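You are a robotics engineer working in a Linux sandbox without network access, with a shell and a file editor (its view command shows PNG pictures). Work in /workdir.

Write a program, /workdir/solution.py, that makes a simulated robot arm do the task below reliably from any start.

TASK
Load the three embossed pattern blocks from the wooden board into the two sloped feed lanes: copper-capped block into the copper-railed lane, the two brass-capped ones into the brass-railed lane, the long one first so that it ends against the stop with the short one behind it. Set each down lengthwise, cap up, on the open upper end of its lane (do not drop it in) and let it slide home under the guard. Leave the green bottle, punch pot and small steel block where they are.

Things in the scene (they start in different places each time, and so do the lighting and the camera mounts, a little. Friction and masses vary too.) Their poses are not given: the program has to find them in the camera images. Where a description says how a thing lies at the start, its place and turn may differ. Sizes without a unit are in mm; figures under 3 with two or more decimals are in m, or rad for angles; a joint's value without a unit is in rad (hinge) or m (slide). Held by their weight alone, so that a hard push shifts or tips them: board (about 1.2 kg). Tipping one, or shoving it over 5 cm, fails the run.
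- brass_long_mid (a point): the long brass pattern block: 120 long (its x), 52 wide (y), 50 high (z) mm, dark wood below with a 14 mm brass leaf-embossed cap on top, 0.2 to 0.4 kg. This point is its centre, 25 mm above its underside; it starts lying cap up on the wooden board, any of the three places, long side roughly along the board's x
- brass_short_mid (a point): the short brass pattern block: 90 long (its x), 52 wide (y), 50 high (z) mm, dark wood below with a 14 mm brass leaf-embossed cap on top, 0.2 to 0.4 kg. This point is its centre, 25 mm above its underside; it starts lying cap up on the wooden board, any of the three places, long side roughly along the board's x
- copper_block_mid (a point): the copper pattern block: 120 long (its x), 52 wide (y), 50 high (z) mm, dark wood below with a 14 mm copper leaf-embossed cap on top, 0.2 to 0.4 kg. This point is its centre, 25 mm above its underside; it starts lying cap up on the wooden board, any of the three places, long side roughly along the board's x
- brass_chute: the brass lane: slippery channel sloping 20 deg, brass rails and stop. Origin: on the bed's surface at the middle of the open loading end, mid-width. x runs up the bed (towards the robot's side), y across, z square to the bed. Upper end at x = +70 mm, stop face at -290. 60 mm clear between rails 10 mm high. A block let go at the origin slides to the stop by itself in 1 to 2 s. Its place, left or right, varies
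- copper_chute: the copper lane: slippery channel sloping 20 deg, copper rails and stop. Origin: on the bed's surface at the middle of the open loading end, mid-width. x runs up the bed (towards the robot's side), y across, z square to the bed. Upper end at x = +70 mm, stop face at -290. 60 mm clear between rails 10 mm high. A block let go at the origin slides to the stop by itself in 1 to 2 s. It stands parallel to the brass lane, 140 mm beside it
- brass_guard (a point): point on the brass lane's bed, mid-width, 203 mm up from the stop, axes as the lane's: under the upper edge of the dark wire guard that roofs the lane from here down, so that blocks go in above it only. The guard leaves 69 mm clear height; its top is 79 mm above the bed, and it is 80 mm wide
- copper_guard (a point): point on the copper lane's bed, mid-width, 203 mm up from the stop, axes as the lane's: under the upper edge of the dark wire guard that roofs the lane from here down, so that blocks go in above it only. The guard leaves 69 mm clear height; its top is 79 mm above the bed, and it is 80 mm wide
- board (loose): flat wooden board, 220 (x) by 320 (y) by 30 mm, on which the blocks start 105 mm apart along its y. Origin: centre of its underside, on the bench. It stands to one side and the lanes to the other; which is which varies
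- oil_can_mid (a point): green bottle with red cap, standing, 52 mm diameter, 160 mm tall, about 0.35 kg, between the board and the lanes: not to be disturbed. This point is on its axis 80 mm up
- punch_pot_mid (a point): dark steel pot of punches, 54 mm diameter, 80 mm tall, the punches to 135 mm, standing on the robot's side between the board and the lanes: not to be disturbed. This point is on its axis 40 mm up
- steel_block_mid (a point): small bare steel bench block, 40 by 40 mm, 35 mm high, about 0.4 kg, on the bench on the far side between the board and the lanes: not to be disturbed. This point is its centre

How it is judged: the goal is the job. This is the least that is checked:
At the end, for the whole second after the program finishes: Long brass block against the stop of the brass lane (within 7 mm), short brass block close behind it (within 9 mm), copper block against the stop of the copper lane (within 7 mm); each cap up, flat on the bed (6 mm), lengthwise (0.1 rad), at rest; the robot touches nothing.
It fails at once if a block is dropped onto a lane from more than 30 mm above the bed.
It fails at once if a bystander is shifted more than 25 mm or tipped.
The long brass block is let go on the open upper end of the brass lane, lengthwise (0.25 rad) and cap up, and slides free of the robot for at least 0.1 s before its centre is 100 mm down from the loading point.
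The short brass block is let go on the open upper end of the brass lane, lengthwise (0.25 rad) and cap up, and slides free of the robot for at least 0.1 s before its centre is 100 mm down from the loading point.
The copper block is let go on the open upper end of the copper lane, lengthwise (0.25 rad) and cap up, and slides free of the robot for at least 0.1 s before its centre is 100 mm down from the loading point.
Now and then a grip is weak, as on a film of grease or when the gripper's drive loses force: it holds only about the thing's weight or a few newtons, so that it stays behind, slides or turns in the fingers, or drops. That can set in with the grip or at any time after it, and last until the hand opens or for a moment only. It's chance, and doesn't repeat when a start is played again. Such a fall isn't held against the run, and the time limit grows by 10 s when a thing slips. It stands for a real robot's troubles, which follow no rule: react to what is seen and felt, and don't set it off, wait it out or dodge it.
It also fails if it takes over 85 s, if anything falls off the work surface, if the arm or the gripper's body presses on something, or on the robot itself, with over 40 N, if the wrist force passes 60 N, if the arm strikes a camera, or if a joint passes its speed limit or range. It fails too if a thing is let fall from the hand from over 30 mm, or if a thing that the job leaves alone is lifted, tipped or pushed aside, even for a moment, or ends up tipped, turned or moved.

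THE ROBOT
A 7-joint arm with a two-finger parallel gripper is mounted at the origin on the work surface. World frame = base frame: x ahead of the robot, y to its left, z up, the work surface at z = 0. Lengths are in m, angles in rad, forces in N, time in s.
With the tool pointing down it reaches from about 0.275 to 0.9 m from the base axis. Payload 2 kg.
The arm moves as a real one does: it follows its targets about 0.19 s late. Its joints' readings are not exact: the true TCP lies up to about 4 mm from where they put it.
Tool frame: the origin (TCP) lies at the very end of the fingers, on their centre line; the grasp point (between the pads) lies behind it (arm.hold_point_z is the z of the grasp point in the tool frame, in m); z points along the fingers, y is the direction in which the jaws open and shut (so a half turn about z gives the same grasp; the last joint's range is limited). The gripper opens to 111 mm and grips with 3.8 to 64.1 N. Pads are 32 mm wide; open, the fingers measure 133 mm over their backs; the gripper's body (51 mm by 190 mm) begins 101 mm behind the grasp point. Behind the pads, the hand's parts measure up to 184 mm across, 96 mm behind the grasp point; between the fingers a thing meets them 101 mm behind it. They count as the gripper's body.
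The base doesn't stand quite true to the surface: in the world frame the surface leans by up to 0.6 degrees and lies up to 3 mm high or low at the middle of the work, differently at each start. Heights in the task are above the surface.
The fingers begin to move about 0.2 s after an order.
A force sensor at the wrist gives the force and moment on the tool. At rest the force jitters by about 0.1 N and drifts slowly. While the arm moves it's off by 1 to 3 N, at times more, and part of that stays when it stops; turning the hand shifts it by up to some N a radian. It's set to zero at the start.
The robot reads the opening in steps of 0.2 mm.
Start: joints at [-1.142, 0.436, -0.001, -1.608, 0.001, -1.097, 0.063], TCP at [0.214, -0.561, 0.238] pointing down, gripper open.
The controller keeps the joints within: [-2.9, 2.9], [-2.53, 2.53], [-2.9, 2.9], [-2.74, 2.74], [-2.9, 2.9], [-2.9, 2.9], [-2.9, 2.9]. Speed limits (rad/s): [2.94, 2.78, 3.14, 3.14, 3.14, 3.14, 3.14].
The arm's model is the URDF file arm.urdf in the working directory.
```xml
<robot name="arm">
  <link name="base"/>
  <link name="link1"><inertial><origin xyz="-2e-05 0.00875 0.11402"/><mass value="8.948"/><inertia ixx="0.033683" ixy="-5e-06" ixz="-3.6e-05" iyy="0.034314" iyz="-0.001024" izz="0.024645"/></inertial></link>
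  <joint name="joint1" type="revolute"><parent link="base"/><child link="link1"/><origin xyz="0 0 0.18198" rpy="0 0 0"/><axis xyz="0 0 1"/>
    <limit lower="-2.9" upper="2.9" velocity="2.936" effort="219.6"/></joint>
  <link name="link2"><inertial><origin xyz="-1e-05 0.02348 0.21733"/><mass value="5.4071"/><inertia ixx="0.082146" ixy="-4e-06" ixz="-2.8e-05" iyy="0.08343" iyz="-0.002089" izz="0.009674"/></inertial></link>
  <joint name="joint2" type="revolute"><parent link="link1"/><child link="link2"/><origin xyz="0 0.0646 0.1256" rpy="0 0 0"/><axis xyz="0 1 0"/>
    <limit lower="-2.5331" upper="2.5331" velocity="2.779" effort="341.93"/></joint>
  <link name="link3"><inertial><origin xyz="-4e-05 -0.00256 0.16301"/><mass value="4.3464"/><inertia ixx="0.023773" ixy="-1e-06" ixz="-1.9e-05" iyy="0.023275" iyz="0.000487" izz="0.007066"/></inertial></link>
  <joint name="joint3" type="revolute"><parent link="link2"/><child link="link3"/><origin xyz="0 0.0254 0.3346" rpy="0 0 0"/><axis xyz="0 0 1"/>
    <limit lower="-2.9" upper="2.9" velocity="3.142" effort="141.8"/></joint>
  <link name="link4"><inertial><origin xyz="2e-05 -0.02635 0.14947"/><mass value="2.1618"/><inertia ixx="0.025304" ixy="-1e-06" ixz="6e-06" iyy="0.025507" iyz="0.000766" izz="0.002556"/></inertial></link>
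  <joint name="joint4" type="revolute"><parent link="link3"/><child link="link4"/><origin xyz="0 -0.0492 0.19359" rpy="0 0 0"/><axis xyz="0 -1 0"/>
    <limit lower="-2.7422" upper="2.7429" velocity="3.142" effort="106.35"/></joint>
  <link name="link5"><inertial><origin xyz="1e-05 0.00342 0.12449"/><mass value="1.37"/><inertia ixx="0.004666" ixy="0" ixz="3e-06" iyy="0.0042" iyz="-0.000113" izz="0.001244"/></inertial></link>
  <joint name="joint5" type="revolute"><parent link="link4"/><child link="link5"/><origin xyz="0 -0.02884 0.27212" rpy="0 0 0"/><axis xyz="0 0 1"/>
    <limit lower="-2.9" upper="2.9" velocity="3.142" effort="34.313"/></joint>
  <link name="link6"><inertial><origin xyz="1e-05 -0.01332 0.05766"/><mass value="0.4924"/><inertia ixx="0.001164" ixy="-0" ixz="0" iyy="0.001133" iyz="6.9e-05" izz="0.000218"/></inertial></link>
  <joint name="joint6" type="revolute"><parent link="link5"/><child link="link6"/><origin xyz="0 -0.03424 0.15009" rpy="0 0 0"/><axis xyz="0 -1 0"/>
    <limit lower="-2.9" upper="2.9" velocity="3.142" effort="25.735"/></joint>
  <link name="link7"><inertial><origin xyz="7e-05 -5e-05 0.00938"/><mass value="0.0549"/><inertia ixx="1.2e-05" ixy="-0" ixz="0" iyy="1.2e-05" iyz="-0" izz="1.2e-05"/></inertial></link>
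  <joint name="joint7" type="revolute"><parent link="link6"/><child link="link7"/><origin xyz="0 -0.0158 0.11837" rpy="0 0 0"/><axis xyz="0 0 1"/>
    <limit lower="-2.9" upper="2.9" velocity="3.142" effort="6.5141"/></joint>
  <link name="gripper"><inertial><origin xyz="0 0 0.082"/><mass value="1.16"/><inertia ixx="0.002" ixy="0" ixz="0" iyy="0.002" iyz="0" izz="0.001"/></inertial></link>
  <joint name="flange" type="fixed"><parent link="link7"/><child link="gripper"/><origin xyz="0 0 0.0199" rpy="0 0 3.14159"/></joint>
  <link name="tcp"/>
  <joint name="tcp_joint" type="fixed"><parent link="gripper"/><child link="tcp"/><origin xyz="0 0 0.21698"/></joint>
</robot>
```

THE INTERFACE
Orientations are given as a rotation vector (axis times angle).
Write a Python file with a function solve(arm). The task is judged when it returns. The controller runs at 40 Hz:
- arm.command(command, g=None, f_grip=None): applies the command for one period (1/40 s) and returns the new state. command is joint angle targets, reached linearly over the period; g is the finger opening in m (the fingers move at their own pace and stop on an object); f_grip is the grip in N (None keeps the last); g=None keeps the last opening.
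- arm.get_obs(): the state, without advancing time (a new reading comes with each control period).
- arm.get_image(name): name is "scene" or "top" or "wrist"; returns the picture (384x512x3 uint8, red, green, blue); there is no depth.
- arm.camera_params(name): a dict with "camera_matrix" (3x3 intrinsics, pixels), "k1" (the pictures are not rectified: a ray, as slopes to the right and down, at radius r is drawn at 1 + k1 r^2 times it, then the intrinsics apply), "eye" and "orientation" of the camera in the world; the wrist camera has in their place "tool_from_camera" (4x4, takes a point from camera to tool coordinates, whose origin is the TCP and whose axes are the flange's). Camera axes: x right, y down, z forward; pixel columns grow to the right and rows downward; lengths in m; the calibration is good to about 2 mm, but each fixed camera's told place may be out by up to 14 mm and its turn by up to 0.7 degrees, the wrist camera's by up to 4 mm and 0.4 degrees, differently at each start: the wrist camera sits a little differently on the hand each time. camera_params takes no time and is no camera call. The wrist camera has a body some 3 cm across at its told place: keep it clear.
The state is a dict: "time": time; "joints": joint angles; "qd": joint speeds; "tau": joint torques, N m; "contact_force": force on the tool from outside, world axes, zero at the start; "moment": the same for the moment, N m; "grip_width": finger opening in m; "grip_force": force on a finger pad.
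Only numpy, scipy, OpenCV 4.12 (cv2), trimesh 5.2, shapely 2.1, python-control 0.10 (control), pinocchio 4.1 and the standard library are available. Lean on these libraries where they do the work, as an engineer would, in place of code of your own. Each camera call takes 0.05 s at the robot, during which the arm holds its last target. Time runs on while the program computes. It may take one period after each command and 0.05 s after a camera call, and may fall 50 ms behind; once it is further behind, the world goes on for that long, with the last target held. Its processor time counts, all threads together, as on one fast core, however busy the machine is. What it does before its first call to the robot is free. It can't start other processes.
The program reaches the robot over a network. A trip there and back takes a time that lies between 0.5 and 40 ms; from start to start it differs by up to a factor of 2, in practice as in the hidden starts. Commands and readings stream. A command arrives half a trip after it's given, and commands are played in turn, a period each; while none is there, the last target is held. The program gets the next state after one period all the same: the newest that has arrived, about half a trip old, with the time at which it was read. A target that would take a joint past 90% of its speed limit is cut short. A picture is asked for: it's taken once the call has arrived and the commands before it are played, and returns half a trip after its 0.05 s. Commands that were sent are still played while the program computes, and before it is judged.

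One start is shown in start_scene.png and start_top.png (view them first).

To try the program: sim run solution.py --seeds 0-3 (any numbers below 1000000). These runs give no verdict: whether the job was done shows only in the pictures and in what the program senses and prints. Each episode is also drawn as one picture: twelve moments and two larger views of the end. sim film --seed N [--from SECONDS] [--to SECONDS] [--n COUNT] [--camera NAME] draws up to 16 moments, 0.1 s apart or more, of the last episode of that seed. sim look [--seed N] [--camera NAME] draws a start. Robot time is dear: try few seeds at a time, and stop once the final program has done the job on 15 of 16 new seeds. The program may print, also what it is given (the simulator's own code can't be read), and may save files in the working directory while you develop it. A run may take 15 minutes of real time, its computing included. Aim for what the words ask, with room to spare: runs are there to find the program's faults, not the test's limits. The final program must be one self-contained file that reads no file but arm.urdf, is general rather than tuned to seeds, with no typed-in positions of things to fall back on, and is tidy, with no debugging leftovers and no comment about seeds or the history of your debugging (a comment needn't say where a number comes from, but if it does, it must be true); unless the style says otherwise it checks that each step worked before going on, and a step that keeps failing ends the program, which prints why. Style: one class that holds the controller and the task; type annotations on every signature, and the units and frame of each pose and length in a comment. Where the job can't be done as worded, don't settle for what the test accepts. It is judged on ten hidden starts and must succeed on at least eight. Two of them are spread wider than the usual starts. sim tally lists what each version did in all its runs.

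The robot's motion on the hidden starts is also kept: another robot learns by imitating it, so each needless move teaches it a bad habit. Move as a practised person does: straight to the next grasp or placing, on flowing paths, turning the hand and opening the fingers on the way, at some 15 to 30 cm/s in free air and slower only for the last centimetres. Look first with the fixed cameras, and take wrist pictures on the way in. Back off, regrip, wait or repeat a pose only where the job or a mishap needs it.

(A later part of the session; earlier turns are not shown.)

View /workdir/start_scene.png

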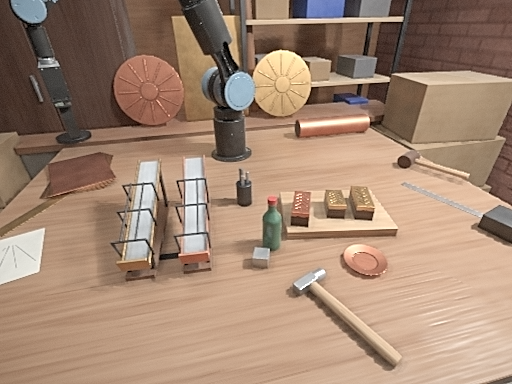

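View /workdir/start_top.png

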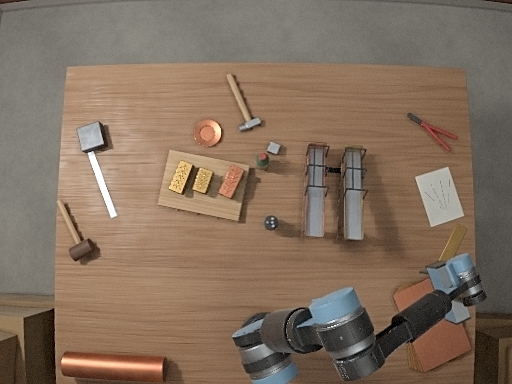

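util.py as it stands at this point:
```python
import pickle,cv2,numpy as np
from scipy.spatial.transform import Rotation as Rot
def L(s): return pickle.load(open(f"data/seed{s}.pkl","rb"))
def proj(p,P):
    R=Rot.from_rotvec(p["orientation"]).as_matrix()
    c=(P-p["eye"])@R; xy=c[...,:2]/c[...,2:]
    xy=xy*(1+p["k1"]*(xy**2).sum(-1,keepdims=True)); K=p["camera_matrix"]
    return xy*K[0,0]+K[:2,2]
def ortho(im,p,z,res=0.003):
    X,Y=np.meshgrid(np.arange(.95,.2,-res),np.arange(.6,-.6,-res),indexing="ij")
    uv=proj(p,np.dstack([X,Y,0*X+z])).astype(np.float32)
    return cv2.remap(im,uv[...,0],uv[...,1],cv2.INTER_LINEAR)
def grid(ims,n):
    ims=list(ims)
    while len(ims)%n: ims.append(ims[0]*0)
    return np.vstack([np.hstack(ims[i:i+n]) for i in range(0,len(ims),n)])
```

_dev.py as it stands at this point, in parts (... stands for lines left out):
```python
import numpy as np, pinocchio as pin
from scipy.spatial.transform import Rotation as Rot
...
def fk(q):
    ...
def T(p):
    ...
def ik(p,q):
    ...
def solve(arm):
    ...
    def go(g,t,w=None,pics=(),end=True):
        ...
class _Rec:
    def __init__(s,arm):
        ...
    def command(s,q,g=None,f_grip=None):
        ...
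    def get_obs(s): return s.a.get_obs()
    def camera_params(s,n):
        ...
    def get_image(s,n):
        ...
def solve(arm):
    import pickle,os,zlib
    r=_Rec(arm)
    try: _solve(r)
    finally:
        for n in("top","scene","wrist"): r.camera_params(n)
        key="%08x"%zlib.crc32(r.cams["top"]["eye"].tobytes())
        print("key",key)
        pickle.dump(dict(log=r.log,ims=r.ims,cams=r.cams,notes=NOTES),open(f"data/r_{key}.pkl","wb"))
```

```bash
cd /workdir; cat > solution.py <<'E'
"""Load three pattern blocks from a board into two sloped feed lanes.

Lengths are in m, angles in rad, forces in N and times in s. A pose is the vector
(x, y, z, yaw, pitch, roll); a frame is the same as a 4x4 matrix. The frames are:
  world  the robot's base: x ahead, y left, z up
  hand   at the TCP: x towards the wrist camera, y along the jaws, z back up the fingers
  block  at a block's centre: x along it, z out of its cap
  lanes  on the beds' plane midway between the two loading points: x down the beds, z square to them
"""
from __future__ import annotations

from collections import deque
from itertools import product
from types import SimpleNamespace
from typing import Any, Callable, Sequence

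import cv2
import numpy as np
import pinocchio as pin
from scipy.optimize import least_squares

Array = np.ndarray
View = SimpleNamespace  # a picture with its camera: see make_view

# The robot.
PERIOD = 0.025  # s
PICTURE_AGE = 0.054  # s by which a picture is older than the state that follows it
HAND_FROM_TOOL = np.diag([1.0, -1.0, -1.0, 1.0])
FINGER = np.array([0.032, 0.011, 0.1075])  # m, a finger's size along the hand's x, y, z
BODY = np.array([0.051, 0.190, 0.100])  # m, the gripper body's size along the hand's x, y, z

# The things.
BLOCKS = {"long brass": ("brass", 0.120), "short brass": ("brass", 0.090), "copper": ("copper", 0.120)}  # metal, m long
BLOCK_WIDTH, BLOCK_HEIGHT, CAP_HEIGHT = 0.052, 0.050, 0.014  # m
BOARD_HEIGHT = 0.030  # m
SLOPE = np.radians(20)
LANE_SPACING, LANE_WIDTH, RAIL_HEIGHT = 0.140, 0.060, 0.010  # m
LANE_TOP, GUARD_START, LANE_STOP = -0.070, 0.087, 0.290  # m along the lanes' x
GUARD_WIDTH, GUARD_HEIGHT = 0.080, 0.079  # m
STAND_HEIGHT = 0.146  # m of the loading points above the bench; every wrist picture refines it
BOTTLE_HEIGHT, POT_HEIGHT = 0.160, 0.080  # m
SEARCH_AREA = (0.22, 0.95, -0.60, 0.60)  # m, world x and y limits of the bench within reach

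# The motion.
SPEED, TURN_RATE, RAMP = 0.28, 1.2, 0.5  # m/s, rad/s, s to reach them
TRAVEL_HEIGHT = 0.23  # m, world z of the empty hand's TCP in transit
CARRY_HEIGHT = 0.25  # m, world z of the TCP with a block
TIP_HEIGHT = 0.018  # m of the fingertips above a held block's underside, to clear the rails
GRIP = 30.0  # N
TOUCH = 3.0  # N
FORCE_LIMIT = 25.0  # N


# ---------------------------------------------------------------- geometry

def frame(pose: Sequence[float]) -> Array:
    """The frame of a pose, in the same parent frame."""
    matrix = np.eye(4)
    matrix[:3, :3] = pin.rpy.rpyToMatrix(pose[5], pose[4], pose[3])
    matrix[:3, 3] = pose[:3]
    return matrix


def pose_of(matrix: Array) -> Array:
    """The pose of a frame, in the same parent frame."""
    return np.r_[matrix[:3, 3], pin.rpy.matrixToRpy(matrix[:3, :3])[::-1]]


def shifted(x: float = 0.0, y: float = 0.0, z: float = 0.0, pitch: float = 0.0) -> Array:
    """A frame moved by x, y, z (m) and pitched (rad) in its parent."""
    return frame([x, y, z, 0.0, pitch, 0.0])


def apply(matrix: Array, points: Array) -> Array:
    """Points (m) of a frame, expressed in its parent."""
    return points @ matrix[:3, :3].T + matrix[:3, 3]


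def corners(size: Sequence[float]) -> Array:
    """The corners (m) of a box about its centre."""
    return np.array(list(product((-0.5, 0.5), repeat=3))) * size


def lattice(xs: Sequence[float], ys: Sequence[float], zs: Sequence[float]) -> Array:
    """All points (m) with the given coordinates, as an array of shape (x, y, z, 3)."""
    return np.stack(np.meshgrid(xs, ys, zs, indexing="ij"), axis=-1)


def block_size(name: str) -> Array:
    """A block's size (m) along its own axes."""
    return np.array([BLOCKS[name][1], BLOCK_WIDTH, BLOCK_HEIGHT])


def hand_boxes(opening: float) -> list[tuple[Array, Array]]:
    """Centre and size (m, hand frame) of both fingers and the body at an opening (m)."""
    boxes = [(np.array([0.0, side * (opening + FINGER[1]) / 2, FINGER[2] / 2]), FINGER) for side in (-1, 1)]
    return boxes + [(np.array([0.0, 0.0, FINGER[2] + BODY[2] / 2]), BODY)]


def progress(elapsed: float, duration: float, ramp: float) -> float:
    """The share of a move that is done; its speed rises and falls in half cosines of `ramp` s."""
    def covered(time: float) -> float:
        if time >= ramp:
            return time - ramp / 2
        return max(time / 2 - ramp / (2 * np.pi) * np.sin(np.pi * time / ramp), 0.0) if time > 0 else 0.0
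    return (covered(elapsed) - covered(elapsed - duration + ramp)) / (duration - ramp)


# ---------------------------------------------------------------- vision

def make_view(image: Array, camera: dict[str, Any], world_from_camera: Array) -> View:
    """A picture with its lens and frame; `clear` is zero where the hand or its load is in the way."""
    return View(image=image.astype(np.float32), matrix=camera["camera_matrix"], k1=camera["k1"],
                frame=world_from_camera, from_world=np.linalg.inv(world_from_camera),
                clear=np.ones(image.shape[:2], np.float32))


def pixels(view: View, points: Array) -> Array:
    """Where points (m, camera frame) are drawn."""
    slopes = points[..., :2] / np.maximum(points[..., 2:], 0.01)
    radius2 = np.minimum((slopes ** 2).sum(-1, keepdims=True), 1.5)
    return slopes * (1 + view.k1 * radius2) * view.matrix[0, 0] + view.matrix[:2, 2]


def sample(image: Array, where: Array) -> Array:
    """The image at a 2-D array of pixel places; zero outside it."""
    return cv2.remap(image, where.astype(np.float32), None, cv2.INTER_LINEAR)


def hide(view: View, points: Array) -> None:
    """Mark the hull of points (m, world) as being in the way."""
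    hull = cv2.convexHull(pixels(view, apply(view.from_world, points)).astype(np.int32))
    cv2.fillConvexPoly(view.clear, hull, 0)


def tints(view: View, points: Array) -> dict[str, Array]:
    """How much each of a 2-D array of points (m, world) looks like each material, from 0 to 1.

    The colours are log ratios, which shade does not change, taken against the bench's.
    """
    where = pixels(view, apply(view.from_world, points))
    red, green, blue = np.moveaxis(np.log(sample(view.image, where) + 4), -1, 0)
    seen = (sample(view.clear, where) > 0.99).astype(np.float32)
    bench = np.log(view.image[100:280:6, 100:412:6].reshape(-1, 3) + 4)
    redness = red - green - np.median(bench[:, 0] - bench[:, 1])
    yellowness = green - blue - np.median(bench[:, 1] - bench[:, 2])
    darkness = np.median(bench[:, 1]) - green
    raw = {"brass": (yellowness - 0.5 * redness - 0.06) / 0.2,
           "copper": np.minimum(redness - 0.04, yellowness + 0.2) / 0.16,
           "grey": -(redness + yellowness + 0.1) / 0.25,
           "red": (redness - 0.3) / 0.3,
           "green": (-redness - 0.3) / 0.2,
           "dark": (darkness - 0.3) / 0.4}
    return {"seen": seen, **{key: np.clip(value, 0, 1) * seen for key, value in raw.items()}}


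def plan_points(area: Sequence[float], height: float, cell: float) -> Array:
    """A level grid of points (m, world) over an area (x and y limits), `cell` m apart."""
    return lattice(np.arange(area[0], area[1], cell), np.arange(area[2], area[3], cell), [height])[:, :, 0]


def match_rectangles(tint: Array, points: Array, sizes: Sequence[float], offsets: Sequence[float],
                     yaws: Sequence[float]) -> tuple[Array, float]:
    """Best pose (world) of rectangles of `sizes` (m), lying side by side at `offsets` (m), on a plan.

    The score is the mean tint inside them less that in a band around them.
    """
    cell, band = points[1, 0, 0] - points[0, 0, 0], 0.014
    reach = int((np.hypot(sizes[0] / 2, sizes[1] / 2 + max(offsets)) + band) / cell) + 1
    x, y = np.mgrid[-reach:reach + 1, -reach:reach + 1] * cell
    best = (np.zeros(6), -np.inf)
    for yaw in yaws:
        along, across = x * np.cos(yaw) + y * np.sin(yaw), y * np.cos(yaw) - x * np.sin(yaw)
        outside = np.min([np.maximum(abs(along) - sizes[0] / 2, abs(across - offset) - sizes[1] / 2)
                          for offset in offsets], axis=0)
        inner = np.clip(0.5 - outside / cell, 0, 1)
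        ring = np.clip(0.5 - (outside - band) / cell, 0, 1) - inner
        kernel = (inner / inner.sum() - ring / ring.sum()).astype(np.float32)
        _, score, _, (column, row) = cv2.minMaxLoc(cv2.filter2D(tint, -1, kernel, borderType=cv2.BORDER_CONSTANT))
        if score > best[1]:
            best = (np.r_[points[row, column], yaw, 0.0, 0.0], score)
    return best


def edge(start: Sequence[float], end: Sequence[float], inward: Sequence[float], count: int,
         blur: float = 0.0) -> Array:
    """Rows of (point, direction, inward direction, extra pixel noise) along a model's edge (m)."""
    points = np.linspace(start, end, count)
    along = (points[-1] - points[0]) / np.linalg.norm(points[-1] - points[0])
    return np.hstack([points, np.tile([*along, *inward, blur], (count, 1))])


def fit_edges(view: View, edges: Array, place: Callable[[Array], Array], guess: Array, spread: Array,
              contrast: Callable[[Array], Array], reaches: Sequence[int]) -> tuple[Array, float]:
    """Refine a pose so that a model's edges lie on the picture's.

    `place` gives the model's frame in the camera's for a pose, `spread` is the doubt in the guess,
    `contrast` rates the colour's inward slope, and each reach (pixels) is one round of searching.
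    Returns the pose and the share of the visible edge points that agree with it.
    """
    def misfit(step: Array) -> Array:
        drawn = pixels(view, apply(place(guess + step * spread), points))
        return ((drawn - found) * normals).sum(1) / noise

    def residuals(step: Array) -> Array:
        miss = misfit(step)
        return np.r_[np.sign(miss) * np.sqrt(np.log1p(miss ** 2)), step]

    best, agreement = np.zeros(len(guess)), 0.0
    for reach in reaches:
        to_camera = place(guess + best * spread)
        at, along, inward = (pixels(view, apply(to_camera, edges[:, :3] + 1e-3 * nudge))
                             for nudge in (0.0, edges[:, 3:6], edges[:, 6:9]))
        along = (along - at) / (np.linalg.norm(along - at, axis=1, keepdims=True) + 1e-12)
        normals = along[:, ::-1] * [1, -1]
        normals *= np.sign((normals * (inward - at)).sum(1, keepdims=True))
        offsets = np.arange(-reach - 2, reach + 3)
        scan = at[:, None] + offsets[:, None] * normals[:, None]
        clear = sample(view.clear, scan) > 0.99
        colours = sum(sample(view.image, scan + side * along[:, None]) for side in (-1, 0, 1)) / 3
        strength = contrast((colours[:, 2:] - colours[:, :-2]) / 2) * (clear[:, 2:] & clear[:, :-2])
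        peak = (strength[:, 1:-1] * (1 - 0.4 * (offsets[2:-2] / reach) ** 2)).argmax(1) + 1
        before, top, after = (strength[np.arange(len(peak)), peak + k] for k in (-1, 0, 1))
        seen = clear[:, reach:reach + 5].all(1)
        use = seen & (top > 2.5) & (top >= np.maximum(before, after))
        if use.sum() < 12:
            return guess, 0.0
        shift = offsets[peak + 1] + 0.5 * (after - before) / np.maximum(2 * top - before - after, 1e-6)
        points, found, normals = edges[use, :3], (at + shift[:, None] * normals)[use], normals[use]
        noise = max(0.6, reach / 5) + edges[use, 9]
        best = least_squares(residuals, best, method="lm", xtol=1e-2, ftol=1e-2, x_scale=1.0).x
        agreement = (np.abs(misfit(best)) < 2).sum() / seen.sum()
    return guess + best * spread, agreement


def hand_edges(opening: float) -> Array:
    """The outline (m, hand frame) of the fingers and the body as the wrist camera sees it."""
    edges = [edge((0.019, -0.020, 0.1125), (0.019, 0.033, 0.1125), (-1, 0, 0), 12)]
    for side in (-1, 1):
        back = opening / 2 + np.array([0.0097, 0.01145, 0.004, 0.007])
        edges += [edge((0.0146, side * back[0], 0.004), (0.0146, side * back[1], 0.075), (0, -side, 0), 24),
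                  edge((0.0146, side * back[2], 0.0), (0.0146, side * back[3], 0.0), (0, 0, 1), 6)]
    return np.vstack(edges)


def cap_edges(name: str) -> Array:
    """The outline (m, block frame) of a cap's top face."""
    x, y, z = block_size(name) / 2
    return np.vstack([edges for side in (-1, 1) for edges in (
        edge((0.004 - x, side * y, z), (x - 0.004, side * y, z), (0, -side, 0), 24),
        edge((side * x, 0.004 - y, z), (side * x, y - 0.004, z), (-side, 0, 0), 14))])


def cap_contrast(name: str) -> Callable[[Array], Array]:
    """Rates a colour slope as the step onto a block's cap: more of its metal, or a change of brightness."""
    metal = np.array([0.0, 1.0, -1.25] if BLOCKS[name][0] == "brass" else [1.0, -1.15, 0.0], np.float32)
    return lambda slope: slope @ metal + 0.1 * np.abs(slope[..., 1])


def fit_lanes(view: View, guess: Array, spread: Array, free: Sequence[float],
              reaches: Sequence[int]) -> tuple[Array, float]:
    """Refine the lanes' pose (world) on the beds' borders; right and left bed are bare up to x = `free` (m)."""
    eye = apply(np.linalg.inv(frame(guess)), view.frame[:3, 3])
    edges = []
    for middle, end in zip((-LANE_SPACING / 2, LANE_SPACING / 2), free):
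        edges.append(edge((LANE_TOP, middle - 0.018, 0), (LANE_TOP, middle + 0.018, 0), (1, 0, 0), 8))
        for side in (-1, 1):
            y = middle + side * LANE_WIDTH / 2
            # Where a rail's inner wall shows, the border lies somewhere on that wall.
            wall = max(side * (y - eye[1]), 0.0) * RAIL_HEIGHT * view.matrix[0, 0] / eye[2] ** 2
            z = RAIL_HEIGHT / 2 if wall else RAIL_HEIGHT
            edges.append(edge((LANE_TOP + 0.008, y, z), (end - 0.025, y, z), (0, -side, 0), 36, wall / 2))
    return fit_edges(view, np.vstack(edges), lambda pose: view.from_world @ frame(pose), guess, spread,
                     lambda slope: slope[..., 2] - slope[..., 0], reaches)


# ---------------------------------------------------------------- the robot and its job

class LaneLoader:
    """Finds the blocks and the lanes, and loads the blocks one by one."""

    def __init__(self, arm: Any) -> None:
        self.arm = arm
        self.model = pin.buildModelFromUrdf("arm.urdf")
        self.data = self.model.createData()
        self.tcp = self.model.getFrameId("tcp")
        self.cameras = {name: arm.camera_params(name) for name in ("top", "wrist")}
        self.hand_from_camera = HAND_FROM_TOOL @ self.cameras["wrist"]["tool_from_camera"]

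        self.state = arm.get_obs()
        self.history = deque([self.state], maxlen=40)
        self.joints = np.array(self.state["joints"])  # rad, the last joint target
        self.opening = self.state["grip_width"]  # m, the ordered finger opening
        self.clock = 0.0  # s of motion played
        self.goal = pose_of(self.hand_at(self.joints))  # world pose of the hand once all moves are done
        self.moves: list[tuple[float, float, float, Array]] = []  # start, duration, ramp (s), change of pose

        self.blocks: dict[str, Array] = {}  # world poses of the blocks still to load
        self.lanes = np.zeros(6)  # world pose of the lanes
        self.lanes_from_top = np.zeros(6)  # the same as the top camera has it
        self.lanes_spread = np.array([0.02, 0.02, 0.006, 0.03, 0.005, 0.005])  # doubt in self.lanes
        self.lane_y: dict[str, float] = {}  # m, each metal's lane along the lanes' y
        self.free = {"brass": LANE_STOP, "copper": LANE_STOP}  # m, lanes' x at which each bare bed ends
        self.bystanders = np.zeros((0, 3))  # m, world points on the bottle and the pot
        self.registered = False  # whether the top camera's offset has been taken out
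        self.held: str | None = None
        self.in_hand = np.zeros(6)  # pose of the held block in the hand frame

    # ------------------------------------------------------------ controller

    def hand_at(self, joints: Array) -> Array:
        """The hand's frame in the world."""
        pin.framesForwardKinematics(self.model, self.data, joints)
        return self.data.oMf[self.tcp].homogeneous @ HAND_FROM_TOOL

    def solve_joints(self, pose: Array) -> Array:
        """Joints near the last target for a hand pose (world), with the elbow kept upright."""
        goal, joints = frame(pose), self.joints.copy()
        for _ in range(3):
            now = self.hand_at(joints)
            error = np.r_[goal[:3, 3] - now[:3, 3], pin.log3(goal[:3, :3] @ now[:3, :3].T), -joints[2]]
            jacobian = np.vstack([pin.computeFrameJacobian(self.model, self.data, joints, self.tcp,
                                                           pin.LOCAL_WORLD_ALIGNED), np.eye(7)[2]])
            joints += np.linalg.solve(jacobian.T @ jacobian + 1e-5 * np.eye(7), jacobian.T @ error)
        if np.abs(joints - self.joints).max() > 2.4 * PERIOD or np.any(
                np.abs(joints) > self.model.upperPositionLimit - 0.03):
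            raise RuntimeError(f"the hand cannot reach {pose.round(3)}")
        return joints

    def move(self, goal: Array, speed: float = SPEED, ramp: float = RAMP, start: float | None = None) -> float:
        """Add a straight move to a hand pose (world). Moves that overlap in time add up, which rounds
        the corners. Returns the clock time at which this one begins to slow down."""
        change = goal - self.goal
        cruise = max(np.linalg.norm(change[:3]) / speed, np.abs(change[3:]).max() / TURN_RATE, ramp)
        start = self.clock if start is None else max(start, self.clock)
        self.moves.append((start, cruise + ramp, ramp, change))
        self.goal = goal.copy()
        return start + cruise

    def target(self) -> Array:
        """The hand pose (world) that is due now."""
        self.moves = [move for move in self.moves if self.clock < move[0] + move[1]]
        return self.goal - sum((1 - progress(self.clock - start, duration, ramp)) * change
                               for start, duration, ramp, change in self.moves)

    def tick(self) -> None:
        """Play one control period."""
        self.clock += PERIOD
        self.joints = self.solve_joints(self.target())
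        self.state = self.arm.command(self.joints, g=self.opening, f_grip=GRIP)
        self.history.append(self.state)

    def play(self, until: float | None = None) -> None:
        """Play up to a clock time, or until all moves are done."""
        while self.moves if until is None else self.clock < until:
            self.tick()

    def halt(self) -> None:
        """Drop all moves and hold the hand where it is."""
        self.moves = []
        self.goal = pose_of(self.hand_at(self.state["joints"]))

    def force(self, count: int = 2) -> Array:
        """The force (N, world) on the hand, averaged over the last readings."""
        return np.mean([state["contact_force"] for state in list(self.history)[-count:]], axis=0)

    # ------------------------------------------------------------ looking

    def top_view(self) -> View:
        """A picture from the top camera."""
        camera = self.cameras["top"]
        mount = pin.SE3(pin.exp3(np.asarray(camera["orientation"])), np.asarray(camera["eye"]))
        return make_view(self.arm.get_image("top"), camera, mount.homogeneous)

    def wrist_view(self) -> View:
        """A picture from the wrist camera, with `hand` the hand's frame (world) when it was taken."""
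        image = self.arm.get_image("wrist")
        self.state = self.arm.get_obs()
        self.history.append(self.state)
        times = [state["time"] for state in self.history]
        joints = np.array([np.interp(self.state["time"] - PICTURE_AGE, times, track)
                           for track in np.transpose([state["joints"] for state in self.history])])
        hand = self.hand_at(joints)
        view = make_view(image, self.cameras["wrist"], hand @ self.hand_from_camera)
        view.hand = hand
        for centre, size in hand_boxes(self.state["grip_width"])[:2]:
            hide(view, apply(hand, centre + corners(size + 0.003)))
        view.clear[int(pixels(view, apply(view.from_world @ hand, np.array([0.026, 0.0, FINGER[2]])))[1]):] = 0
        return view

    def calibrate_wrist_camera(self) -> None:
        """Find how the wrist camera sits on the hand from the fingers' outline."""
        told = self.hand_from_camera
        view = make_view(self.arm.get_image("wrist"), self.cameras["wrist"], told)
        error, agreement = fit_edges(
            view, hand_edges(self.state["grip_width"]), lambda pose: np.linalg.inv(told @ frame(pose)),
            np.zeros(6), np.repeat([0.002, 0.004], 3), lambda slope: -slope[..., 0], (12, 5, 2))
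        NOTE("calib", error, agreement)
        if agreement > 0.6:
            self.hand_from_camera = told @ frame(error)

    def survey(self) -> None:
        """Find the lanes, the blocks and the tall bystanders with the top camera."""
        view = self.top_view()
        self.find_lanes(view)
        self.find_blocks(view)
        self.find_bystanders(view)

    def find_lanes(self, view: View) -> None:
        """Find the pair of grey beds, and tell the lanes apart by their rails and stops."""
        middle = (LANE_TOP + LANE_STOP) / 2
        points = plan_points(SEARCH_AREA, STAND_HEIGHT - middle * np.sin(SLOPE), 0.008)
        pose, score = match_rectangles(
            tints(view, points)["grey"], points, ((LANE_STOP - LANE_TOP) * np.cos(SLOPE), LANE_WIDTH),
            (-LANE_SPACING / 2, LANE_SPACING / 2), np.radians(np.arange(-48, 49, 4)))
        pose = pose_of(frame(pose) @ shifted(pitch=SLOPE) @ shifted(x=-middle))
        pose, agreement = fit_lanes(view, pose, np.array([0.02, 0.01, 1e-4, 0.06, 1e-4, 1e-4]),
                                    (LANE_STOP, LANE_STOP), (6, 4, 2))
        if score < 0.3 or agreement < 0.4:
            raise RuntimeError("the lanes were not found")
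        self.lanes, self.lanes_from_top = pose, pose.copy()
        yellowness = []
        for y in (-LANE_SPACING / 2, LANE_SPACING / 2):
            rails = lattice(np.linspace(LANE_TOP, LANE_STOP, 40), y + np.array([-0.032, 0.032]), [RAIL_HEIGHT])
            stop = lattice(LANE_STOP + np.array([-0.004, 0.002]), y + np.linspace(-0.03, 0.03, 40), [0.02])
            tint = tints(view, apply(frame(pose), np.stack([rails.reshape(-1, 3), stop.reshape(-1, 3)])))
            yellowness.append(np.mean(tint["hue"]))
        side = np.sign(yellowness[1] - yellowness[0])
        self.lane_y = {"brass": side * LANE_SPACING / 2, "copper": -side * LANE_SPACING / 2}
        NOTE("lanes", pose, score, agreement, yellowness)

    def find_blocks(self, view: View) -> None:
        """Find the three caps: the brass ones first, then the copper one beside them."""
        area, found = SEARCH_AREA, []
        for name in BLOCKS:
            metal, length = BLOCKS[name]
            points = plan_points(area, BOARD_HEIGHT + BLOCK_HEIGHT, 0.005)
            tint = tints(view, points)[metal]
            for other in found:
                local = apply(np.linalg.inv(frame(self.blocks[other])), points)[..., :2]
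                tint[(np.abs(local) < block_size(other)[:2] / 2 + 0.005).all(-1)] = 0
            pose, score = match_rectangles(tint, points, (length, BLOCK_WIDTH), (0.0,),
                                           np.radians(np.arange(-90, 90, 10)))
            pose[2] -= BLOCK_HEIGHT / 2
            pose, agreement = fit_edges(view, cap_edges(name), lambda trial: view.from_world @ frame(trial), pose,
                                        np.array([0.005, 0.005, 1e-4, 0.1, 1e-4, 1e-4]), cap_contrast(name), (3, 2))
            NOTE(name, pose, score, agreement)
            if score < 0.25:
                raise RuntimeError(f"the {name} block was not found")
            self.blocks[name] = pose
            found.append(name)
            area = np.repeat(self.blocks[found[0]][:2], 2) + 0.32 * np.array([-1, 1, -1, 1])

    def find_bystanders(self, view: View) -> None:
        """Find the bottle and the pot, between the board and the lanes, and outline them with points."""
        middle = (self.lanes[1] + np.mean([pose[1] for pose in self.blocks.values()])) / 2
        area = (*SEARCH_AREA[:2], middle - 0.25, middle + 0.25)
        turn = np.linspace(0, 2 * np.pi, 16, endpoint=False)
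        circle = np.c_[np.cos(turn), np.sin(turn), np.zeros(16)]

        points = plan_points(area, BOTTLE_HEIGHT, 0.004)
        tint = tints(view, points)
        rating = cv2.blur(tint["red"], (5, 5)) * cv2.blur(tint["green"], (19, 19))
        bottle = points[np.unravel_index(rating.argmax(), rating.shape)] * [1, 1, 0]

        points = plan_points(area, POT_HEIGHT, 0.004)
        tint = tints(view, points)
        local = apply(np.linalg.inv(frame(self.lanes)), points)
        elsewhere = (np.abs(local[..., 1]) > 0.13) | (local[..., 0] < LANE_TOP - 0.02)
        elsewhere &= np.linalg.norm(points[..., :2] - bottle[:2], axis=-1) > 0.04
        steel = (tint["grey"] * (1 + tint["dark"]) * elsewhere).astype(np.float32)
        pot = match_rectangles(steel, points, (0.048, 0.048), (0.0,), (0.0,))[0][:3] * [1, 1, 0]
        NOTE("bystanders", bottle, pot)

        rings = [(bottle, 0.014, 0.160), (bottle, 0.018, 0.130), (pot, 0.020, 0.135), (pot, 0.020, 0.105)]
        rings += [(bottle, 0.026, z) for z in (0.03, 0.07, 0.11)] + [(pot, 0.027, z) for z in (0.04, 0.08)]
        self.bystanders = np.vstack([axis + radius * circle + [0, 0, z] for axis, radius, z in rings])

    def see_block(self, name: str, view: View) -> bool:
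        """Refine a lying block's pose in a wrist picture."""
        pose = self.blocks[name].copy()
        if not self.registered:
            points = plan_points(np.repeat(pose[:2], 2) + 0.11 * np.array([-1, 1, -1, 1]),
                                 pose[2] + BLOCK_HEIGHT / 2, 0.004)
            pose[:2] = match_rectangles(tints(view, points)[BLOCKS[name][0]], points, block_size(name)[:2],
                                        (0.0,), (pose[3],))[0][:2]
        pose, agreement = fit_edges(view, cap_edges(name), lambda trial: view.from_world @ frame(trial), pose,
                                    np.array([0.006, 0.006, 0.002, 0.06, 0.003, 0.003]), cap_contrast(name), (9, 4, 2))
        NOTE("see " + name, pose, agreement, pose - self.blocks[name])
        if agreement < 0.55:
            return False
        if not self.registered:
            offset = np.r_[(pose - self.blocks[name])[:2], 0.0]
            for other in (self.lanes, *self.blocks.values()):
                other[:3] += offset
            self.bystanders += offset
            self.registered = True
        self.blocks[name] = pose
        return True

    def see_load(self, view: View) -> bool:
        """Measure how the block sits in the hand, and mark it as being in the way."""
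        to_camera = view.from_world @ view.hand
        pose, agreement = fit_edges(view, cap_edges(self.held), lambda trial: to_camera @ frame(trial), self.in_hand,
                                    np.array([0.005, 0.001, 0.005, 0.005, 0.1, 0.002]), cap_contrast(self.held), (12, 5, 2))
        NOTE("load", pose, agreement, pose - self.in_hand)
        hide(view, apply(view.hand @ frame(self.in_hand), corners(block_size(self.held) + 0.004)))
        return agreement > 0.5

    def see_lanes(self, view: View) -> bool:
        """Refine the lanes' pose in a wrist picture."""
        free = [self.free[metal] for metal in sorted(self.lane_y, key=self.lane_y.get)]
        pose, agreement = fit_lanes(view, self.lanes, self.lanes_spread, free,
                                    (20, 8, 3) if self.lanes_spread[0] > 0.01 else (8, 3))
        NOTE("see lanes", pose, agreement, pose - self.lanes)
        if agreement < 0.5:
            return False
        self.lanes = np.r_[pose[:4], SLOPE, 0.0]
        self.lanes_spread = np.array([0.002, 0.003, 0.002, 0.01, 0.005, 0.005])
        return True

    # ------------------------------------------------------------ planning

    def obstacles(self, name: str) -> Array:
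        """Points (m, world) on everything the hand must keep off while it takes a block."""
        points = [self.bystanders]
        points += [apply(frame(pose), cap_edges(other)[:, :3]) for other, pose in self.blocks.items() if other != name]
        for y in self.lane_y.values():
            sides = y + np.array([-0.5, 0.5]) * GUARD_WIDTH
            rails = lattice(np.linspace(LANE_TOP, LANE_STOP, 25), sides, [RAIL_HEIGHT])
            guard = lattice(np.linspace(GUARD_START, LANE_STOP, 15), sides, [GUARD_HEIGHT])
            points += [apply(frame(self.lanes), part.reshape(-1, 3)) for part in (rails, guard)]
        return np.vstack(points)

    def choose_grasp(self, name: str) -> tuple[Array, float, float]:
        """The hand's frame in the block's, the opening (m) and the cost of the best grasp across a block."""
        pose = self.blocks[name]
        pose[3] -= np.pi * np.round((pose[3] - self.lanes[3]) / np.pi)
        around = apply(np.linalg.inv(frame(pose)), self.obstacles(name))
        around = np.vstack([around[np.linalg.norm(around[:, :2], axis=1) < 0.17], np.ones(3)])
        options = [(abs(pitch) * 8 + abs(x) * 150 + rise * 150 + (0.080 - opening) * 150, pitch, x, rise, opening)
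                   for pitch, x, rise, opening in product((0.0, -0.17, 0.17, -0.35, 0.35), (0.0, -0.01, 0.01, -0.02, 0.02),
                                                          (0.0, 0.008), (0.080, 0.072, 0.065))]
        best = (np.eye(4), 0.0, np.inf)
        for cost, pitch, x, rise, opening in sorted(options):
            if cost >= best[2]:
                break
            height = TIP_HEIGHT + rise + FINGER[0] / 2 * np.sin(abs(pitch)) - BLOCK_HEIGHT / 2
            grasp = shifted(x=x - 0.0115 * np.sin(pitch), z=height, pitch=pitch)
            local = apply(np.linalg.inv(grasp), around)
            finger, _, body = ((np.abs(local * [1, 0, 1] - np.abs(local) * [0, 1, 0] - centre) - size / 2).max(1).min()
                               for centre, size in hand_boxes(opening))
            cost += 1000 * (max(0.006 - finger, 0.0) + max(0.015 - body, 0.0))
            if cost < best[2]:
                best = (grasp, opening, cost)
        return best

    def next_block(self) -> str:
        """Of the blocks whose turn it may be, the one that is easiest to take."""
        ready = [name for name in self.blocks if name != "short brass" or "long brass" not in self.blocks]
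        return min(ready, key=lambda name: self.choose_grasp(name)[2]
                   + 5 * np.linalg.norm(self.blocks[name][:2] - self.goal[:2]))

    def above_lane(self, height: float) -> Array:
        """The hand pose (world) that holds its block `height` m above the loading point of its lane."""
        block = frame(self.lanes) @ shifted(y=self.lane_y[BLOCKS[self.held][0]], z=BLOCK_HEIGHT / 2 + height)
        return pose_of(block @ np.linalg.inv(frame(self.in_hand)))

    # ------------------------------------------------------------ the job

    def pick(self, name: str, start: float) -> None:
        """Travel to a block, setting off at clock time `start`, and close the hand on it."""
        grasp, opening, cost = self.choose_grasp(name)
        NOTE("grasp", pose_of(grasp), opening, cost)
        aim = pose_of(frame(self.blocks[name]) @ grasp)
        arrive = self.move(np.r_[aim[:2], TRAVEL_HEIGHT, aim[3:]], start=start)
        self.move(aim, speed=0.2, start=arrive)
        self.opening = opening
        for moment in (arrive - 0.15, arrive + 0.5):
            self.play(moment)
            self.see_block(name, self.wrist_view())
            grasp, self.opening, cost = self.choose_grasp(name)
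            self.move(pose_of(frame(self.blocks[name]) @ grasp), ramp=0.25)
        self.play()
        self.opening = 0.0
        self.play(self.clock + 0.5)
        self.held = name
        self.in_hand = pose_of(np.linalg.inv(grasp))
        NOTE("gripped", self.state["grip_width"], self.state["grip_force"])

    def place(self) -> float:
        """Carry the held block to its lane, set it down and let go. Returns when the hand may set off again."""
        name = self.held
        lifted = self.move(np.r_[self.goal[:2], CARRY_HEIGHT, self.goal[3:]])
        arrive = self.move(self.above_lane(0.09), start=lifted)
        low = self.move(self.above_lane(0.016), speed=0.12, start=arrive)
        for moment in (arrive - 0.1, arrive + 0.55):
            self.play(moment)
            view = self.wrist_view()
            self.see_load(view)
            self.see_lanes(view)
            self.move(self.above_lane(0.016), ramp=0.25)
        near = self.move(self.above_lane(0.004), speed=0.03, ramp=0.2, start=low + 0.25)
        self.move(self.above_lane(-0.005), speed=0.012, ramp=0.2, start=near)
        self.play(low + RAMP)
        normal = frame(self.lanes)[:3, 2]
        unloaded = self.force(6)
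        while self.moves and (self.force() - unloaded) @ normal < TOUCH:
            self.tick()
        self.halt()
        NOTE("touch", (self.goal - self.above_lane(0.0))[:3] @ normal)
        self.opening = 0.078
        self.play(self.clock + 0.3)
        self.held = None
        del self.blocks[name]
        self.free[BLOCKS[name][0]] -= BLOCKS[name][1]
        return self.move(np.r_[self.goal[:2], TRAVEL_HEIGHT, self.goal[3:]], ramp=0.35)

    def run(self) -> None:
        """Do the whole job."""
        self.calibrate_wrist_camera()
        self.survey()
        start = self.clock
        while self.blocks:
            self.pick(self.next_block(), start)
            start = self.place()
        self.move(self.goal * [1, 1, 1, 1, 0, 0], start=start)
        self.play(self.clock + 2.0)
        self.wrist_view()
        self.top_view()


def solve(arm: Any) -> None:
    """Load the lanes, or print why that could not be done."""
    try:
        LaneLoader(arm).run()
    except RuntimeError as reason:
        print(f"Stopped: {reason}")
E
python3 - <<'E'
s=open("/workdir/solution.py").read()
s=s.replace('return {"seen": seen, ','return {"seen": seen, "hue": yellowness - redness, ')
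open("/workdir/solution.py","w").write(s)
s=open("/workdir/rec.txt").read()
s=s.replace("NOTES=[]\n",'''NOTES=[]
_R=[None]
def NOTE(*a):
    t=_R[0].get_obs()["time"]
    f=lambda x: str((np.asarray(x)*1000).round(1).tolist()) if isinstance(x,(np.ndarray,list)) else (f"{x:.4f}" if isinstance(x,float) else str(x))
    NOTES.append((t,)+a); print(f"{t:.2f}",*map(f,a))
''').replace("    r=_Rec(arm)\n","    r=_Rec(arm); _R[0]=r\n")
open("/workdir/rec.txt","w").write(s)
E
cat > off.py <<'E'
from util import *; import solution as S, time,sys
def NOTE(*a):
    f=lambda x: str((np.asarray(x)*1000).round(1).tolist()) if isinstance(x,(np.ndarray,list)) else (f"{x:.3f}" if isinstance(x,float) else str(x))
    print("  ",*map(f,a))
S.NOTE=NOTE
class A:
    def __init__(s,d): s.d=d
    def camera_params(s,n): return s.d[n+"_p"]
    def get_image(s,n): return s.d[n]
    def get_obs(s): return s.d["obs"]
def overlay(im,v,pts,k=2):
    o=cv2.resize(im,None,fx=k,fy=k,interpolation=cv2.INTER_CUBIC)
    for P,c in pts:
        for p in S.pixels(v,S.apply(v.from_world,P)): cv2.circle(o,tuple(((p+.5)*k-.5).round().astype(int)),1,c,-1)
    return o
if __name__=="__main__":
  O=[]
  for s in range(12):
    print(s); d=L(s); r=S.LaneLoader(A(d)); t=time.process_time(); r.calibrate_wrist_camera(); r.survey(); n=r.next_block(); print("   ",n,round(time.process_time()-t,2),[round(r.choose_grasp(b)[2],1) for b in r.blocks])
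    v=r.top_view()
    pts=[(S.apply(S.frame(p),S.cap_edges(n)[::2,:3]),c) for (n,p),c in zip(r.blocks.items(),[(0,0,255),(0,255,255),(255,0,255)])]+[(r.bystanders[::3],(255,255,255))]
    pts+=[(S.apply(S.frame(r.lanes),S.lattice(np.linspace(-.07,.29,20),y+np.array([-.03,.03]),[.01]).reshape(-1,3)),c) for y,c in zip(r.lane_y.values(),[(255,255,0),(255,0,0)])]
    O.append(overlay(d["top"],v,pts)[200:600,260:800])
  cv2.imwrite("z1.png",grid(O,3)[...,::-1])
E
python3 off.py
```

View /workdir/z1.png

```text
0
   calib [-1.6, -2.0, 1.0, 4.6, 2.0, -0.2] 0.986
   lanes [524.9, 163.6, 146.0, -185.4, 349.1, -0.0] 0.721 0.731 [93.4000015258789, -164.1999969482422]
   long brass [485.4, -207.8, 55.0, 12.6, -0.0, -0.0] 0.592 0.842
   short brass [455.8, -323.6, 55.0, -214.9, 0.0, 0.0] 0.546 0.921
   copper [491.5, -101.7, 55.0, -89.8, -0.0, 0.0] 0.618 0.526
   bystanders [568.0, -9.7, 0.0] [396.0, 18.3, 0.0]
    long brass 0.28 [0.0, 0.0, 0.0]
1
   calib [2.3, -1.1, 0.5, 2.9, 0.5, 1.2] 1.000
   lanes [539.1, -239.5, 146.0, 170.8, 349.1, 0.0] 0.764 0.650 [-137.10000610351562, 29.5]
   long brass [485.3, 20.9, 55.0, -52.2, -0.0, 0.0] 0.468 0.829
   short brass [537.1, 124.8, 55.0, -352.5, -0.0, 0.0] 0.501 0.618
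   copper [536.9, 234.2, 55.0, 227.6, -0.0, 0.0] 0.741 0.829
   bystanders [732.0, -50.4, 0.0] [292.0, -70.4, 0.0]
    long brass 0.3 [0.0, 0.0, 0.0]
2
   calib [-0.7, -2.5, -0.7, -1.6, -1.4, -1.1] 1.000
   lanes [488.0, 239.6, 146.0, -145.3, 349.1, 0.0] 0.758 0.762 [-152.6999969482422, 67.0999984741211]
   long brass [693.8, -129.8, 55.0, -503.2, -0.0, 0.0] 0.590 0.566
   short brass [596.9, -310.5, 55.0, 894.9, -0.0, -0.0] 0.480 0.855
   copper [649.2, -213.2, 55.0, -598.1, -0.0, 0.0] 0.706 0.684
   bystanders [612.0, 28.9, 0.0] [420.0, 0.9, 0.0]
    copper 0.27 [0.0, 0.0, 0.0]
3
   calib [-0.6, 0.4, 2.1, 0.7, 1.9, 0.9] 1.000
   lanes [486.8, -255.3, 146.0, 24.9, 349.1, 0.0] 0.730 0.588 [52.20000076293945, -167.5]
   long brass [565.8, 32.7, 55.0, -166.1, -0.0, 0.0] 0.618 0.882
   short brass [557.9, 238.4, 55.0, -93.3, -0.0, 0.0] 0.636 0.803
   copper [545.9, 139.8, 55.0, -205.9, -0.0, 0.0] 0.653 0.816
   bystanders [732.0, -41.2, 0.0] [388.0, 10.8, 0.0]
    long brass 0.33 [0.0, 0.0, 0.0]
4
   calib [-0.3, 2.7, -2.9, 4.4, 0.4, 3.5] 0.986
   lanes [515.8, 282.8, 146.0, -158.6, 349.1, -0.0] 0.711 0.719 [-139.8000030517578, 84.5]
   long brass [464.0, -249.4, 55.0, 138.5, -0.0, 0.0] 0.620 0.842
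   short brass [446.7, -35.7, 55.0, 33.6, -0.0, 0.0] 0.574 0.855
   copper [476.8, -121.0, 55.0, 42.9, -0.0, -0.0] 0.600 0.566
   bystanders [220.0, -176.3, 0.0] [276.0, -100.3, 0.0]
    long brass 0.27 [0.0, 0.0, 0.0]
5
   calib [-1.2, 3.8, -1.1, -0.8, 0.0, 0.0] 1.000
   lanes [359.3, -290.6, 146.0, -84.5, 349.1, -0.0] 0.713 0.700 [125.0, -115.80000305175781]
   long brass [590.4, 185.4, 55.0, 729.5, 0.0, 0.0] 0.660 0.697
   short brass [506.7, 270.8, 55.0, 167.1, -0.0, 0.0] 0.524 0.474
   copper [544.7, 374.1, 55.0, -14.7, -0.0, 0.0] 0.551 0.645
   bystanders [484.0, -4.9, 0.0] [404.0, 11.1, 0.0]
    long brass 0.28 [0.0, 0.0, 0.0]
6
   calib [-1.7, -0.3, 3.4, 1.1, 1.3, 0.6] 1.000
   lanes [478.7, 306.4, 146.0, -47.2, 349.1, -0.0] 0.717 0.781 [-127.19999694824219, 53.400001525878906]
   long brass [533.6, -329.9, 55.0, 66.2, -0.0, -0.0] 0.583 0.645
   short brass [570.9, -133.5, 55.0, -0.7, -0.0, -0.0] 0.635 0.500
   copper [545.7, -234.9, 55.0, -375.7, -0.0, -0.0] 0.525 0.658
   bystanders [600.0, -13.2, 0.0] [408.0, 30.8, 0.0]
    long brass 0.28 [0.0, np.float64(1.9), 0.0]
7
   calib [0.6, 0.4, 1.1, 2.8, 0.8, 2.1] 1.000
   lanes [373.0, -280.7, 146.0, -92.0, 349.1, 0.0] 0.744 0.756 [154.6999969482422, -81.0999984741211]
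   long brass [533.3, 184.6, 55.0, 33.4, -0.0, 0.0] 0.620 0.895
   short brass [587.8, 270.7, 55.0, 11.6, -0.0, 0.0] 0.630 0.671
   copper [538.4, 74.0, 55.0, 226.9, -0.0, -0.0] 0.616 0.895
   bystanders [596.0, -50.2, 0.0] [432.0, -26.2, 0.0]
    copper 0.29 [0.0, 0.0, 0.0]
8
   calib [1.0, -0.7, 1.0, -3.0, -0.8, 0.4] 1.000
   lanes [453.0, 119.1, 146.0, 95.0, 349.1, -0.0] 0.764 0.875 [97.19999694824219, -164.10000610351562]
   long brass [601.0, -306.2, 55.0, -257.3, -0.0, 0.0] 0.594 0.868
   short brass [528.7, -370.3, 55.0, -339.4, -0.0, 0.0] 0.581 0.447
   copper [613.8, -201.9, 55.0, -286.0, -0.0, -0.0] 0.680 0.592
   bystanders [548.0, -40.8, 0.0] [368.0, -60.8, 0.0]
    long brass 0.34 [np.float64(0.0), 1.2, 0.0]
9
   calib [-1.6, -0.4, 1.7, 2.1, -1.3, -3.6] 1.000
   lanes [525.7, -194.0, 146.0, 95.8, 349.1, 0.0] 0.755 0.581 [-100.5999984741211, 113.69999694824219]
   long brass [538.8, 284.0, 55.0, 166.7, -0.0, 0.0] 0.648 0.711
   short brass [547.3, 161.9, 55.0, 221.4, -0.0, 0.0] 0.672 0.697
   copper [516.6, 380.1, 55.0, 547.5, -0.0, 0.0] 0.540 0.605
   bystanders [468.0, -25.3, 0.0] [404.0, 22.7, 0.0]
    long brass 0.3 [0.0, 0.0, 0.0]
10
   calib [2.0, -1.4, -2.0, 3.3, 2.9, -1.0] 1.000
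   lanes [521.9, 191.1, 146.0, -130.2, 349.1, -0.0] 0.688 0.706 [-137.8000030517578, 106.30000305175781]
   long brass [473.7, -251.0, 55.0, 191.6, -0.0, -0.0] 0.564 0.592
   short brass [418.2, -158.8, 55.0, -1149.5, 0.0, 0.0] 0.532 0.816
   copper [414.6, -47.0, 55.0, 220.0, -0.0, 0.0] 0.627 0.724
   bystanders [596.0, -6.6, 0.0] [356.0, 65.4, 0.0]
    long brass 0.28 [0.0, 0.0, 0.0]
11
   calib [-1.4, -2.4, -1.8, -0.4, -1.4, -0.8] 0.986
   lanes [474.4, 236.8, 146.0, -166.6, 349.1, -0.0] 0.774 0.713 [-179.10000610351562, 78.0999984741211]
   long brass [539.3, -206.9, 55.0, -243.3, -0.0, 0.0] 0.643 0.750
   short brass [456.1, -397.0, 55.0, -412.1, -0.0, -0.0] 0.631 0.776
   copper [460.9, -268.9, 55.0, -292.9, -0.0, 0.0] 0.659 0.776
   bystanders [588.0, 22.9, 0.0] [396.0, -17.1, 0.0]
    copper 0.37 [1.2, 0.0, 1.2]
```

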